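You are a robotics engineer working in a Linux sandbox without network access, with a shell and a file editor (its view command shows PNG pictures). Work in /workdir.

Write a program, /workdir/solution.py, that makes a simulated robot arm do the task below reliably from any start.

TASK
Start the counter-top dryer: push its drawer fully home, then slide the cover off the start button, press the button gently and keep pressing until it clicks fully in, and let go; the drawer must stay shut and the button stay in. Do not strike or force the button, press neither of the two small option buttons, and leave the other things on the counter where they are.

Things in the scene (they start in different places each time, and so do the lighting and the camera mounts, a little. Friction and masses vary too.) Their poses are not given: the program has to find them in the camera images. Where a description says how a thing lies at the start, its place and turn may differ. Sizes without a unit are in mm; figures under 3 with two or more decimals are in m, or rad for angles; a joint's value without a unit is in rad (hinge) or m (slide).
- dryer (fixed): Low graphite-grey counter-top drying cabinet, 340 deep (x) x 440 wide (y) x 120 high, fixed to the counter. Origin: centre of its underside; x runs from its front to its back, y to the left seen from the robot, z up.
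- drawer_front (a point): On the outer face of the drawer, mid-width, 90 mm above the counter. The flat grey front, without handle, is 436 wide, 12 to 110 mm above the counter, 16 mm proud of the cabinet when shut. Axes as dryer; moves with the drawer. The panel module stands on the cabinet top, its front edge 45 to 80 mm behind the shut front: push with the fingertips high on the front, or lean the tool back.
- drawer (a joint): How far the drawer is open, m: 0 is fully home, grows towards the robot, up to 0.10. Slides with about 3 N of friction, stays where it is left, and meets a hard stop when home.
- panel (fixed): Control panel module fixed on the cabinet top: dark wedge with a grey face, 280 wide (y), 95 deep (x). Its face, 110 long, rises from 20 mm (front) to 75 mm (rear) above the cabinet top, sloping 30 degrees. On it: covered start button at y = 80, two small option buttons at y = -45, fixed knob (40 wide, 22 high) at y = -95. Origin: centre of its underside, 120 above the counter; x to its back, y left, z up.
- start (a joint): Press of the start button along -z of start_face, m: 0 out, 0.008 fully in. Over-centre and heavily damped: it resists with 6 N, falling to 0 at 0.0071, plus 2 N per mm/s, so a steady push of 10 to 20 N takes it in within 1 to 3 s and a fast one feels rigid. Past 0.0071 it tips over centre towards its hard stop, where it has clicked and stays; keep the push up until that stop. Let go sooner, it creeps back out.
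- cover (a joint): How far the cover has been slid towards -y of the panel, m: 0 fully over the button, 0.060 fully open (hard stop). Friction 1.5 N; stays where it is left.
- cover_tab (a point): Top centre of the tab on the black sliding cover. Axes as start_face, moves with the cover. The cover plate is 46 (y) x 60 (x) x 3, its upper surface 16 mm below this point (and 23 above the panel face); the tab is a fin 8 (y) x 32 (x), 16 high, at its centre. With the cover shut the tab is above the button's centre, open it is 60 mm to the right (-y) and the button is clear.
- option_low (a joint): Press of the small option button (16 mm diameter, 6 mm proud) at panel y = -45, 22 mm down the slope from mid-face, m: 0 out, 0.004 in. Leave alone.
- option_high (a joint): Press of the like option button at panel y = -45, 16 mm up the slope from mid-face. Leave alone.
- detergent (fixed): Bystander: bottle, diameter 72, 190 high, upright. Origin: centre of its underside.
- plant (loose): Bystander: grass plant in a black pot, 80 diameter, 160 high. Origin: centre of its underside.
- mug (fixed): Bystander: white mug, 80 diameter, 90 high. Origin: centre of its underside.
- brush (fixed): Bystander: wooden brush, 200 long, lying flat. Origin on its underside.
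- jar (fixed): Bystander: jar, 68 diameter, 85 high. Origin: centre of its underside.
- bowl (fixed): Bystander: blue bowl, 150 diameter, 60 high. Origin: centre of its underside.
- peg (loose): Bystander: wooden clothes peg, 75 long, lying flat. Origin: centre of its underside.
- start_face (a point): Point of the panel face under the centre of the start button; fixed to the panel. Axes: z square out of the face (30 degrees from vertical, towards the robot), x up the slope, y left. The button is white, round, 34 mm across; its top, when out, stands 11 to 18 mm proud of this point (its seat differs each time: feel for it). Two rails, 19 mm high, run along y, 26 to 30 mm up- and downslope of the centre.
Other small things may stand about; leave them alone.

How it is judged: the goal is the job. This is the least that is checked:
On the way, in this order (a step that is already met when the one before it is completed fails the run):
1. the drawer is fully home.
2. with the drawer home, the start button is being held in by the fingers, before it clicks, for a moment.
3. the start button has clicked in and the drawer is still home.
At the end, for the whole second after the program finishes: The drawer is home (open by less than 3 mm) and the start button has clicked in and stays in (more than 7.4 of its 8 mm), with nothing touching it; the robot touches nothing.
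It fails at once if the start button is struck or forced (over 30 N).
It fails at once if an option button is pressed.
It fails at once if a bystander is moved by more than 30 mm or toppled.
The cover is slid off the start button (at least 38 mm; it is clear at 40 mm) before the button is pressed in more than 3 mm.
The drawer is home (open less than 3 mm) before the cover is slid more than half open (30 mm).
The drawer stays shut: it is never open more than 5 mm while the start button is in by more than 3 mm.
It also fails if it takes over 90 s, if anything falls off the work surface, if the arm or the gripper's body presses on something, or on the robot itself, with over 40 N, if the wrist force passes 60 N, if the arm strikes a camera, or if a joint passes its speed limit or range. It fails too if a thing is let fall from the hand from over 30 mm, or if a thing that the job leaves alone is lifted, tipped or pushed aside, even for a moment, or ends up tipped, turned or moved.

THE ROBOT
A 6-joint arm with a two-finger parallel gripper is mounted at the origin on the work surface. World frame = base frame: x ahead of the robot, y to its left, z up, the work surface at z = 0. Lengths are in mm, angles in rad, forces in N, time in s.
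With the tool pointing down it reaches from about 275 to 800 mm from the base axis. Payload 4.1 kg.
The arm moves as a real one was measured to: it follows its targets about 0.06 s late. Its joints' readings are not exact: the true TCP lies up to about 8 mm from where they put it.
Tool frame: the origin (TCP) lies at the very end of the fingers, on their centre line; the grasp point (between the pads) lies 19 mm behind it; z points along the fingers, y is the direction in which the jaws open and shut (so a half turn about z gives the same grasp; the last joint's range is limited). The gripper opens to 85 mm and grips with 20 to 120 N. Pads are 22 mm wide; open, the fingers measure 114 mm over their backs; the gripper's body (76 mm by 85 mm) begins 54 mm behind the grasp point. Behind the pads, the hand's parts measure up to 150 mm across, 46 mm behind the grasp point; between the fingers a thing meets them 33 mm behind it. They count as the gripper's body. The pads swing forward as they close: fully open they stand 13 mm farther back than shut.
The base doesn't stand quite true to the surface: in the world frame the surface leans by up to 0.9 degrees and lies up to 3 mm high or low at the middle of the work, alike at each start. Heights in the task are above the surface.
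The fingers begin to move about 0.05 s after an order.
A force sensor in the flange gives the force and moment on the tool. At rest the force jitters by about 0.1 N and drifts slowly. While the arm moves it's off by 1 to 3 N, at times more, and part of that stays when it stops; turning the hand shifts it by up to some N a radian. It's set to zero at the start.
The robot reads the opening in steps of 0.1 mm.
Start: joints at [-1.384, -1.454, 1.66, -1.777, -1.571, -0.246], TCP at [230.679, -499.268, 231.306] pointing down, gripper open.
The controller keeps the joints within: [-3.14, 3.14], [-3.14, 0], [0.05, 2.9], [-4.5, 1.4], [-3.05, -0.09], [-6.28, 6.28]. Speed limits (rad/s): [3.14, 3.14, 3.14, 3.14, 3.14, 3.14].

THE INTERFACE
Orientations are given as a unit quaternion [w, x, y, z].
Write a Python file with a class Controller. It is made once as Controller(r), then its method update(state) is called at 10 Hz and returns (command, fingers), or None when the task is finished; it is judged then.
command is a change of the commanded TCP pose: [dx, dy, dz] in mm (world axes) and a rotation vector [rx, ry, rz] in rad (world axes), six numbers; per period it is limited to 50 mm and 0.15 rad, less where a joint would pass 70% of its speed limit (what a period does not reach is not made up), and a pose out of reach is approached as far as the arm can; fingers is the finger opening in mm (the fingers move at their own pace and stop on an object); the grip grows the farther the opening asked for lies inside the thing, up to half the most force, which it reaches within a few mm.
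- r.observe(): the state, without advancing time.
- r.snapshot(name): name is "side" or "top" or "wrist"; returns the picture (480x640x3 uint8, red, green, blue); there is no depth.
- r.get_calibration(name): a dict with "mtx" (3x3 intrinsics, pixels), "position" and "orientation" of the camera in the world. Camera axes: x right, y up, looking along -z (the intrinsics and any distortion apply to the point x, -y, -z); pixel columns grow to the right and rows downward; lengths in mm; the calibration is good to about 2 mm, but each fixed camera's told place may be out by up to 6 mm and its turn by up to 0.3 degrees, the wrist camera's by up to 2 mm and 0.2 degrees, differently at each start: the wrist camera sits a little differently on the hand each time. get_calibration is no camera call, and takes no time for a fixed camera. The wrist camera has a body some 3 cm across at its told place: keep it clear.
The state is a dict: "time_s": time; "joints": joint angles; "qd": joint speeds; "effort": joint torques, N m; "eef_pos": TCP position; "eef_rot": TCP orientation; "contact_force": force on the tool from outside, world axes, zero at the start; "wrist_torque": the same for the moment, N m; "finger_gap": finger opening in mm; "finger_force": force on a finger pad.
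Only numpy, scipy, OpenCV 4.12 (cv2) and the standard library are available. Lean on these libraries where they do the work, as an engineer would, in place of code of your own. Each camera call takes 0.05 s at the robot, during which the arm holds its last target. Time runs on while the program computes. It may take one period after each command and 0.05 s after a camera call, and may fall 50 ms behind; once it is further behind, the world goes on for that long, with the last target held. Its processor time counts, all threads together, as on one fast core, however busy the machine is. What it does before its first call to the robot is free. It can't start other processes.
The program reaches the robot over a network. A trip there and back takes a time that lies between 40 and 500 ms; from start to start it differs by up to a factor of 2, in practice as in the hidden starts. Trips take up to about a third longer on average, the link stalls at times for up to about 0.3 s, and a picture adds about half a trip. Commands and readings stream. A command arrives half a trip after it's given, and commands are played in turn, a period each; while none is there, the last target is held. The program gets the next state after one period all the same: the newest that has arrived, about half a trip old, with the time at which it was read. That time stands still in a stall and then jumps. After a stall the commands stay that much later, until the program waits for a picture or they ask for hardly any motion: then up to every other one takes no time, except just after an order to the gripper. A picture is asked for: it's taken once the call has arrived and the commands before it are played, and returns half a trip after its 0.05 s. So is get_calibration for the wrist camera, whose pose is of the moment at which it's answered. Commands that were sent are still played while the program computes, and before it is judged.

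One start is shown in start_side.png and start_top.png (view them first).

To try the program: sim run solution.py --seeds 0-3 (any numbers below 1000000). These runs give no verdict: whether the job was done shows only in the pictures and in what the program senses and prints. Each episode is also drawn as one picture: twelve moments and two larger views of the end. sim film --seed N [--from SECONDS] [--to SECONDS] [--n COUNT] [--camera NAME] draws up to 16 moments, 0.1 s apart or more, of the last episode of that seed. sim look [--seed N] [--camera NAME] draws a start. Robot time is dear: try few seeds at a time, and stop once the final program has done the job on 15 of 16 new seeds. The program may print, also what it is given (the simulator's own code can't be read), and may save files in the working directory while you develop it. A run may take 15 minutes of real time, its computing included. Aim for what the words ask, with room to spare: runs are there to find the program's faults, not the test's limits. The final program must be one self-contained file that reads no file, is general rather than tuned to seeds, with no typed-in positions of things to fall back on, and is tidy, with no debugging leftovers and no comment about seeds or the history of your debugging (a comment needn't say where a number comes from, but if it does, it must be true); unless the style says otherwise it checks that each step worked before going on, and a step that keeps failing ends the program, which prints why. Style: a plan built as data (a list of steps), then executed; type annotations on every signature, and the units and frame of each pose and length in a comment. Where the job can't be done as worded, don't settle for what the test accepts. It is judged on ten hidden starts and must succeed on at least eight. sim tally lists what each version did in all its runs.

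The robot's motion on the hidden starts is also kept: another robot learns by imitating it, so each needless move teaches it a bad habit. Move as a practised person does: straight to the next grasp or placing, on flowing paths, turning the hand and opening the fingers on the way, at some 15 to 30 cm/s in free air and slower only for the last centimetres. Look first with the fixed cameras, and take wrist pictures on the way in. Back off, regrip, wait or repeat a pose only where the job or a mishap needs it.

View /workdir/start_side.png

View /workdir/start_top.png

```bash
cd /workdir; ls -la; sim --help; sim run --help; sim look --help; sim film --help; nproc; python3 -V
```

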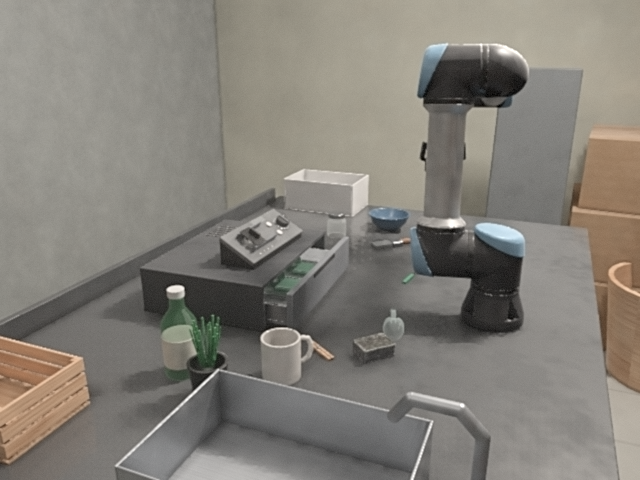

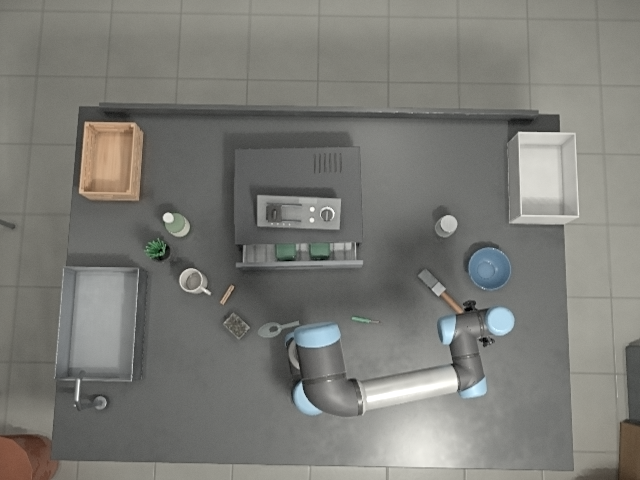

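```text
total 736
drwxr-xr-x  3 agent agent   4096 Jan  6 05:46 .
drwxr-xr-x 23 root  root    4096 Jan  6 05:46 ..
drwxr-xr-x  2 agent agent   4096 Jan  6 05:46 pics
-rw-r--r--  1 agent agent 384697 Jan  1  1970 start_side.png
-rw-r--r--  1 agent agent 353541 Jan  1  1970 start_top.png
usage: sim [-h] {run,look,film,tally} ...

positional arguments:
  {run,look,film,tally}

options:
  -h, --help            show this help message and exit
usage: sim run [-h] [--seeds SEEDS] [--film] program

positional arguments:
  program

options:
  -h, --help     show this help message and exit
  --seeds SEEDS
  --film
usage: sim look [-h] [--seed SEED] [--camera CAMERA]

options:
  -h, --help       show this help message and exit
  --seed SEED
  --camera CAMERA
usage: sim film [-h] [--seed SEED] [--from START] [--to STOP] [--n N]
                [--camera CAMERA]

options:
  -h, --help       show this help message and exit
  --seed SEED
  --from START
  --to STOP
  --n N
  --camera CAMERA
4
Python 3.13.15
```

```bash
cd /workdir; sim look --seed 1; sim look --seed 2 --camera top; sim look --seed 3 --camera wrist; ls pics; sim tally; python3 -c "import cv2,scipy,numpy;print(cv2.__version__,scipy.__version__,numpy.__version__)"; pip list 2>/dev/null
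```

```text
picture: /workdir/pics/look_1.png
picture: /workdir/pics/look_2.png
picture: /workdir/pics/look_3.png
look_1.png
look_2.png
look_3.png
no runs yet
4.12.0 1.16.1 2.3.5
```

View /workdir/pics/look_1.png

View /workdir/pics/look_2.png

View /workdir/pics/look_3.png

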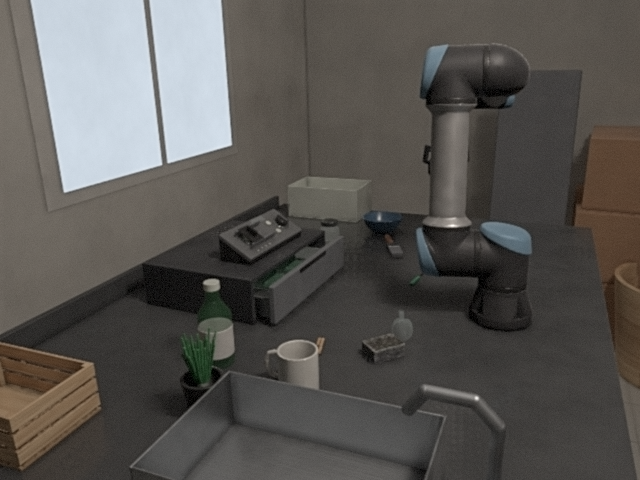

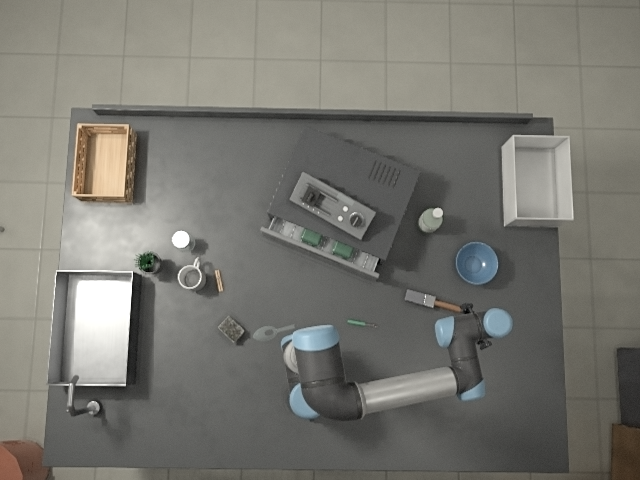

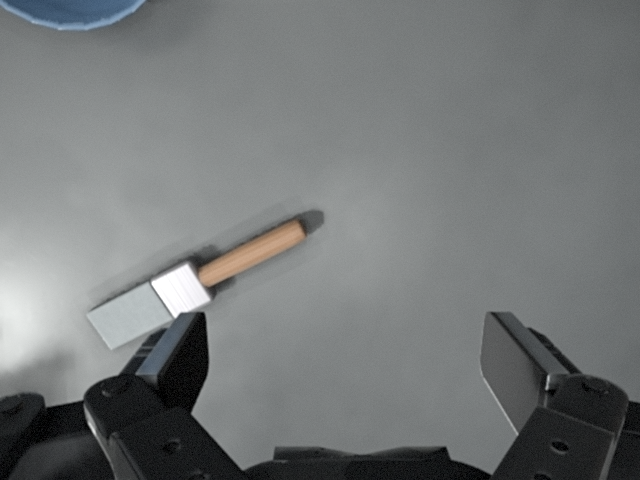

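```bash
cd /workdir; mkdir -p data dev; cat > dev/grab.py <<'E'
import numpy as np, pickle, os, time
class Controller:
    def __init__(s, r):
        s.r=r; d={}
        d['st']=r.observe()
        for n in ('top','side','wrist'):
            d[n]=r.snapshot(n); d[n+'_c']=r.get_calibration(n)
            print(n, r.observe()['time_s'])
        k=len(os.listdir('/workdir/data'))
        pickle.dump(d,open('/workdir/data/s_%d.pkl'%time.time_ns(),'wb'))
        np.set_printoptions(precision=3,suppress=True)
        print({k:v for k,v in d.items() if k.endswith('_c') or k=='st'})
    def update(s,st): return None
E
sim run dev/grab.py --seeds 0-1; ls data
```

```text
seed 0: ran (2.28 s)
  peaks (forces smoothed over 0.04 s; joint_speed as a share of its limit): {'wrist_N': 0.02, 'joint_speed': 0.0}
  printed:
    top 0.2
    side 0.475
    wrist 0.9083
    {'st': {'time_s': 0.0, 'joints': array([-1.384, -1.454,  1.66 , -1.777, -1.571, -0.246]), 'qd': array([ 0.001, -0.   , -0.001, -0.001, -0.001, -0.   ]), 'effort': array([ -0.109, -28.09 , -22.674,  -2.541,  -0.019,   0.008]), 'eef_pos': array([ 230.676, -499.265,  231.302]), 'eef_rot': array([-0.   ,  0.842, -0.539, -0.   ]), 'contact_force': array([0., 0., 0.]), 'wrist_torque': array([-0.   , -0.001,  0.   ]), 'finger_force': 0.0, 'finger_gap': 85.412}, 'top_c': {'mtx': array([[602.779,   0.   , 321.384],
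           [  0.   , 602.779, 250.864],
           [  0.   ,   0.   ,   1.   ]]), 'position': array([ 160.685,  -17.648, 2117.327]), 'orientation': array([-0.702, -0.055,  0.061,  0.707])}, 'side_c': {'mtx': array([[558.418,   0.   , 320.362],
           [  0.   , 558.418, 243.522],
           [  0.   ,   0.   ,   1.   ]]), 'position': array([ -78.761, 1320.833,  591.93 ]), 'orientation': array([-0.163, -0.114,  0.581,  0.789])}, 'wrist_c': {'mtx': array([[455.306,   0.   , 323.378],
           [  0.   , 455.306, 239.032],
           [  0.   ,   0.   ,   1.   ]]), 'position': array([ 264.929, -557.736,  373.952]), 'orientation': array([-0.213,  0.029, -0.133,  0.968])}}
seed 1: ran (2.28 s)
  peaks (forces smoothed over 0.04 s; joint_speed as a share of its limit): {'wrist_N': 0.02, 'joint_speed': 0.0}
  printed:
    top 0.2
    side 0.4833
    wrist 0.9083
    {'st': {'time_s': 0.0, 'joints': array([-1.384, -1.454,  1.66 , -1.777, -1.571, -0.246]), 'qd': array([-0.   ,  0.   , -0.001, -0.   ,  0.002,  0.001]), 'effort': array([ -0.105, -28.116, -22.664,  -2.538,   0.003,   0.018]), 'eef_pos': array([ 230.677, -499.273,  231.309]), 'eef_rot': array([ 0.   ,  0.842, -0.539,  0.   ]), 'contact_force': array([0., 0., 0.]), 'wrist_torque': array([0.006, 0.004, 0.002]), 'finger_force': 0.0, 'finger_gap': 85.412}, 'top_c': {'mtx': array([[602.779,   0.   , 321.384],
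           [  0.   , 602.779, 250.864],
           [  0.   ,   0.   ,   1.   ]]), 'position': array([ 142.924,   -6.908, 2138.086]), 'orientation': array([-0.698, -0.058,  0.061,  0.712])}, 'side_c': {'mtx': array([[558.418,   0.   , 320.362],
           [  0.   , 558.418, 243.522],
           [  0.   ,   0.   ,   1.   ]]), 'position': array([ -79.369, 1335.277,  606.227]), 'orientation': array([-0.145, -0.124,  0.576,  0.795])}, 'wrist_c': {'mtx': array([[455.306,   0.   , 323.378],
           [  0.   , 455.306, 239.032],
           [  0.   ,   0.   ,   1.   ]]), 'position': array([ 264.929, -557.736,  373.952]), 'orientation': array([-0.213,  0.029, -0.133,  0.968])}}
2 run
s_1799214436658603585.pkl
s_1799214437147609069.pkl
```

```bash
cd /workdir; sed -i '/print/d' dev/grab.py; sed -i "s/('top','side','wrist')/('top','side')/" dev/grab.py; for s in $(seq 2 19); do sim run dev/grab.py --seeds $s >/dev/null; done; cd data; i=0; for f in $(ls s_*.pkl|sort); do mv $f d$i.pkl; i=$((i+1)); done; ls; cd ..
cat > dev/mont.py <<'E'
import pickle,cv2,numpy as np
T=[];S=[]
for i in range(20):
    d=pickle.load(open(f'data/d{i}.pkl','rb'))
    T.append(cv2.resize(d['top'][100:320,190:450,::-1],None,fx=1.5,fy=1.5,interpolation=cv2.INTER_CUBIC))
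    S.append(cv2.resize(d['side'][160:380,110:410,::-1],None,fx=1.3,fy=1.3,interpolation=cv2.INTER_CUBIC))
for n,L in (('t',T),('s',S)):
    cv2.imwrite(f'pics/m{n}.png',np.vstack([np.hstack(L[i:i+5]) for i in range(0,20,5)]))
E
python3 dev/mont.py
```

View /workdir/pics/mt.png

View /workdir/pics/ms.png

```text
d0.pkl
d1.pkl
d10.pkl
d11.pkl
d12.pkl
d13.pkl
d14.pkl
d15.pkl
d16.pkl
d17.pkl
d18.pkl
d19.pkl
d2.pkl
d3.pkl
d4.pkl
d5.pkl
d6.pkl
d7.pkl
d8.pkl
d9.pkl
```

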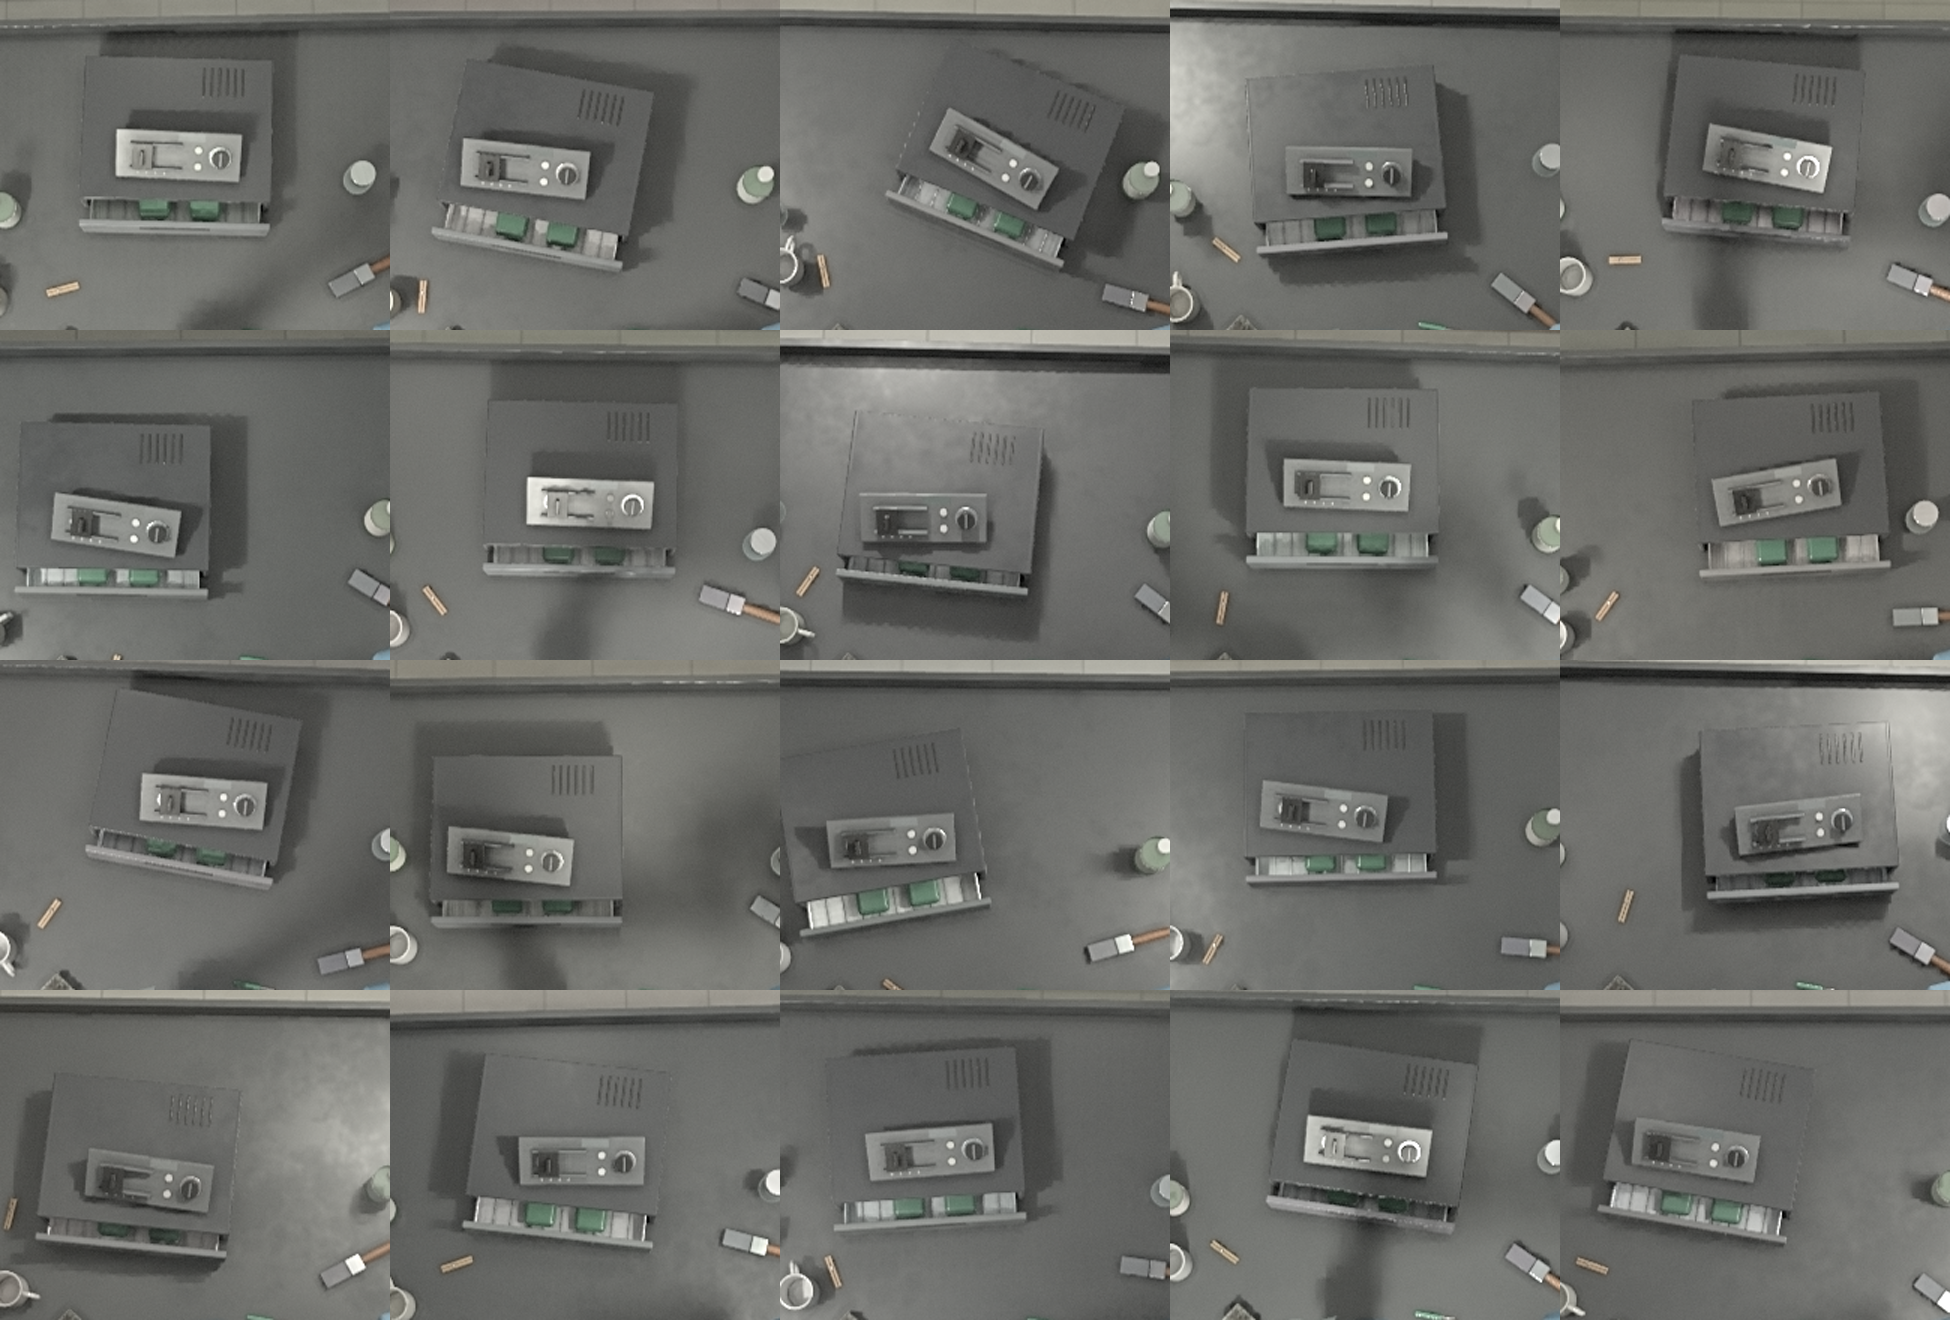

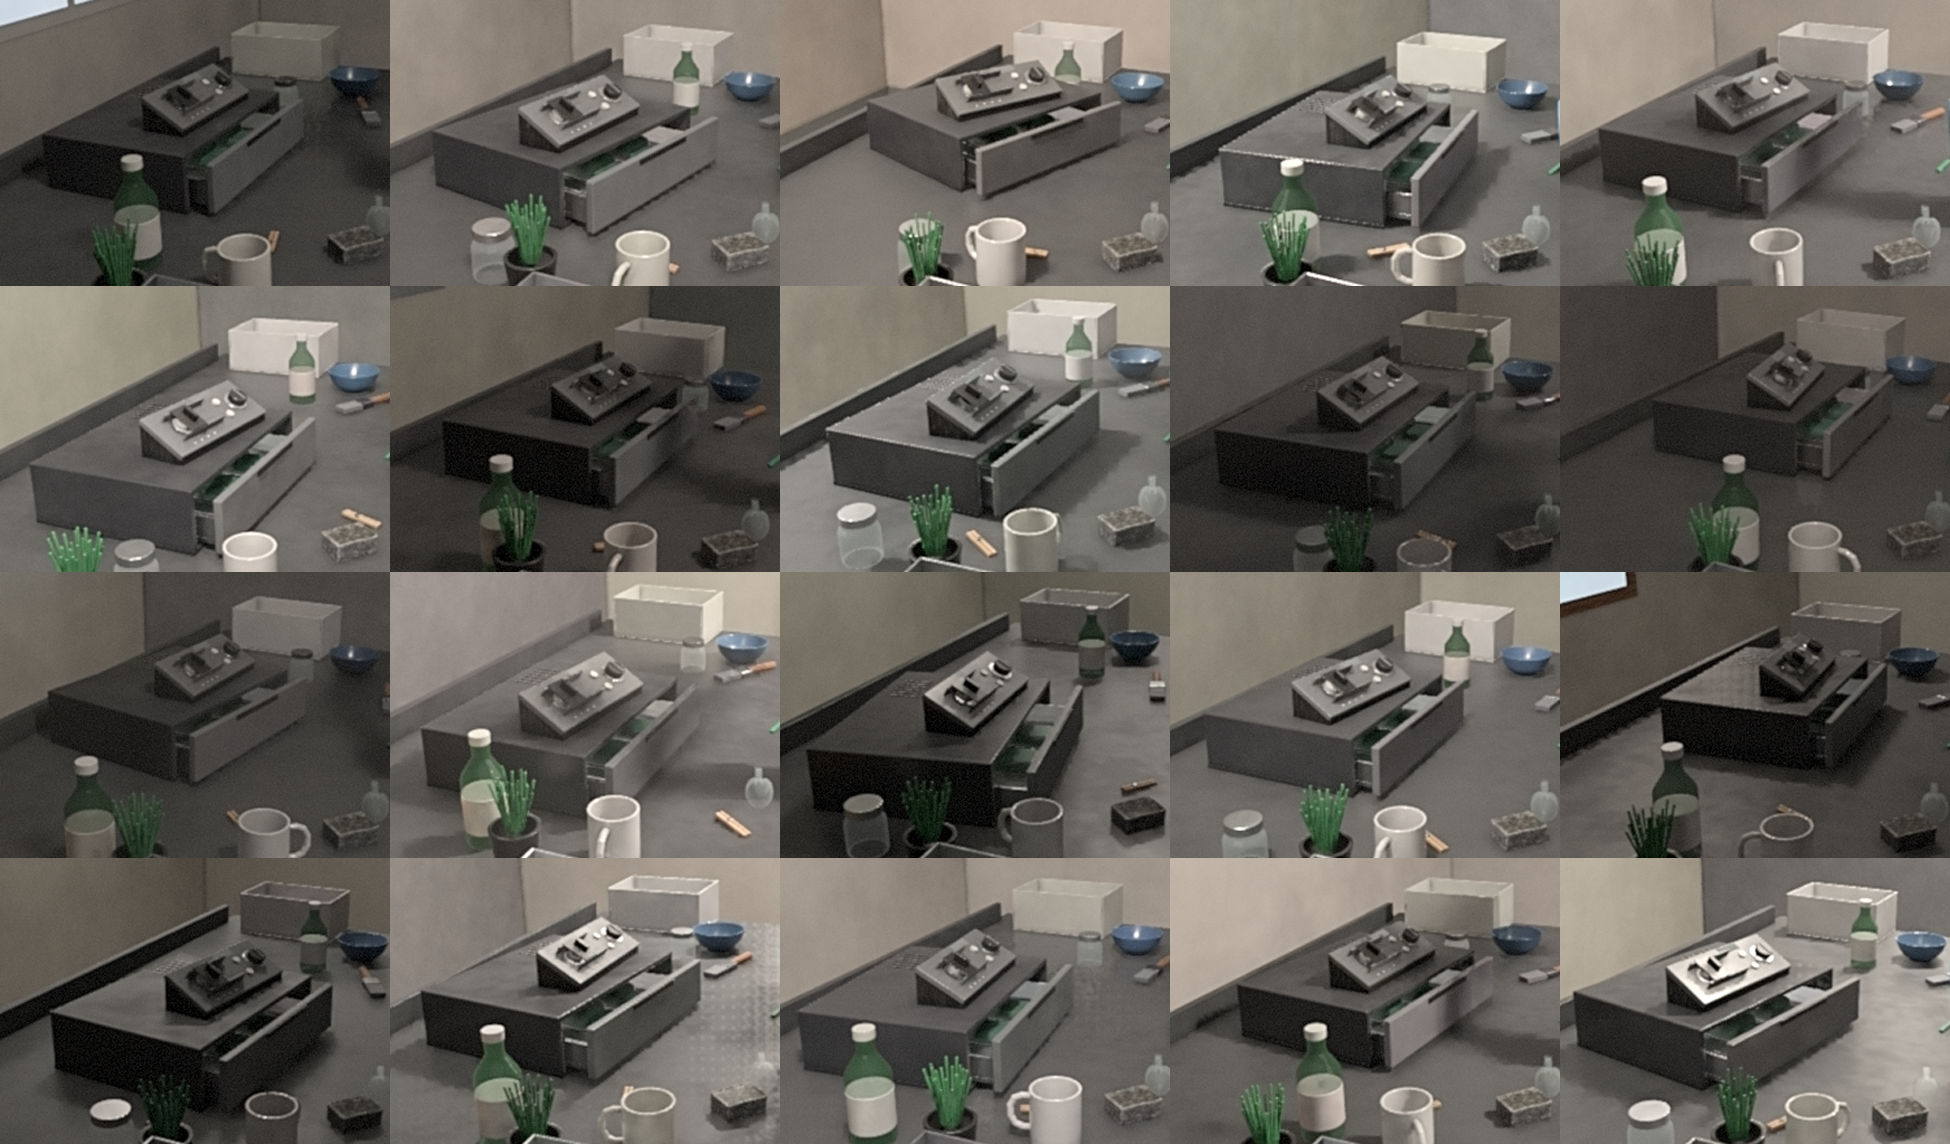

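```bash
cd /workdir; mv data/d0.pkl data/x; mv data/d1.pkl data/d0.pkl; mv data/x data/d1.pkl
cat > dev/rect.py <<'E'
import pickle,cv2,numpy as np
from scipy.spatial.transform import Rotation as Ro
def proj(c,P):
    R=Ro.from_quat(c['orientation'],scalar_first=True).as_matrix()@np.diag([1,-1,-1])
    p=(P-c['position'])@R; p=p@c['mtx'].T
    return p[...,:2]/p[...,2:]
L=[]
for i in (0,2,7,12):
    d=pickle.load(open(f'data/d{i}.pkl','rb'))
    X,Y=np.meshgrid(np.arange(950,250,-1.),np.arange(450,-450,-1.),indexing='ij')
    uv=proj(d['top_c'],np.stack([X,Y,X*0+120],-1)).astype(np.float32)
    im=cv2.remap(d['top'][...,::-1].copy(),uv[...,0],uv[...,1],cv2.INTER_CUBIC)
    im=cv2.convertScaleAbs(im,alpha=1.5)
    for x in range(300,950,100): cv2.putText(im,str(x),(0,950-x),0,.5,(0,255,255)); cv2.line(im,(0,950-x),(40,950-x),(0,255,255))
    L.append(im)
cv2.imwrite('pics/r.png',np.vstack([np.hstack(L[:2]),np.hstack(L[2:])]))
E
python3 dev/rect.py
```

View /workdir/pics/r.png

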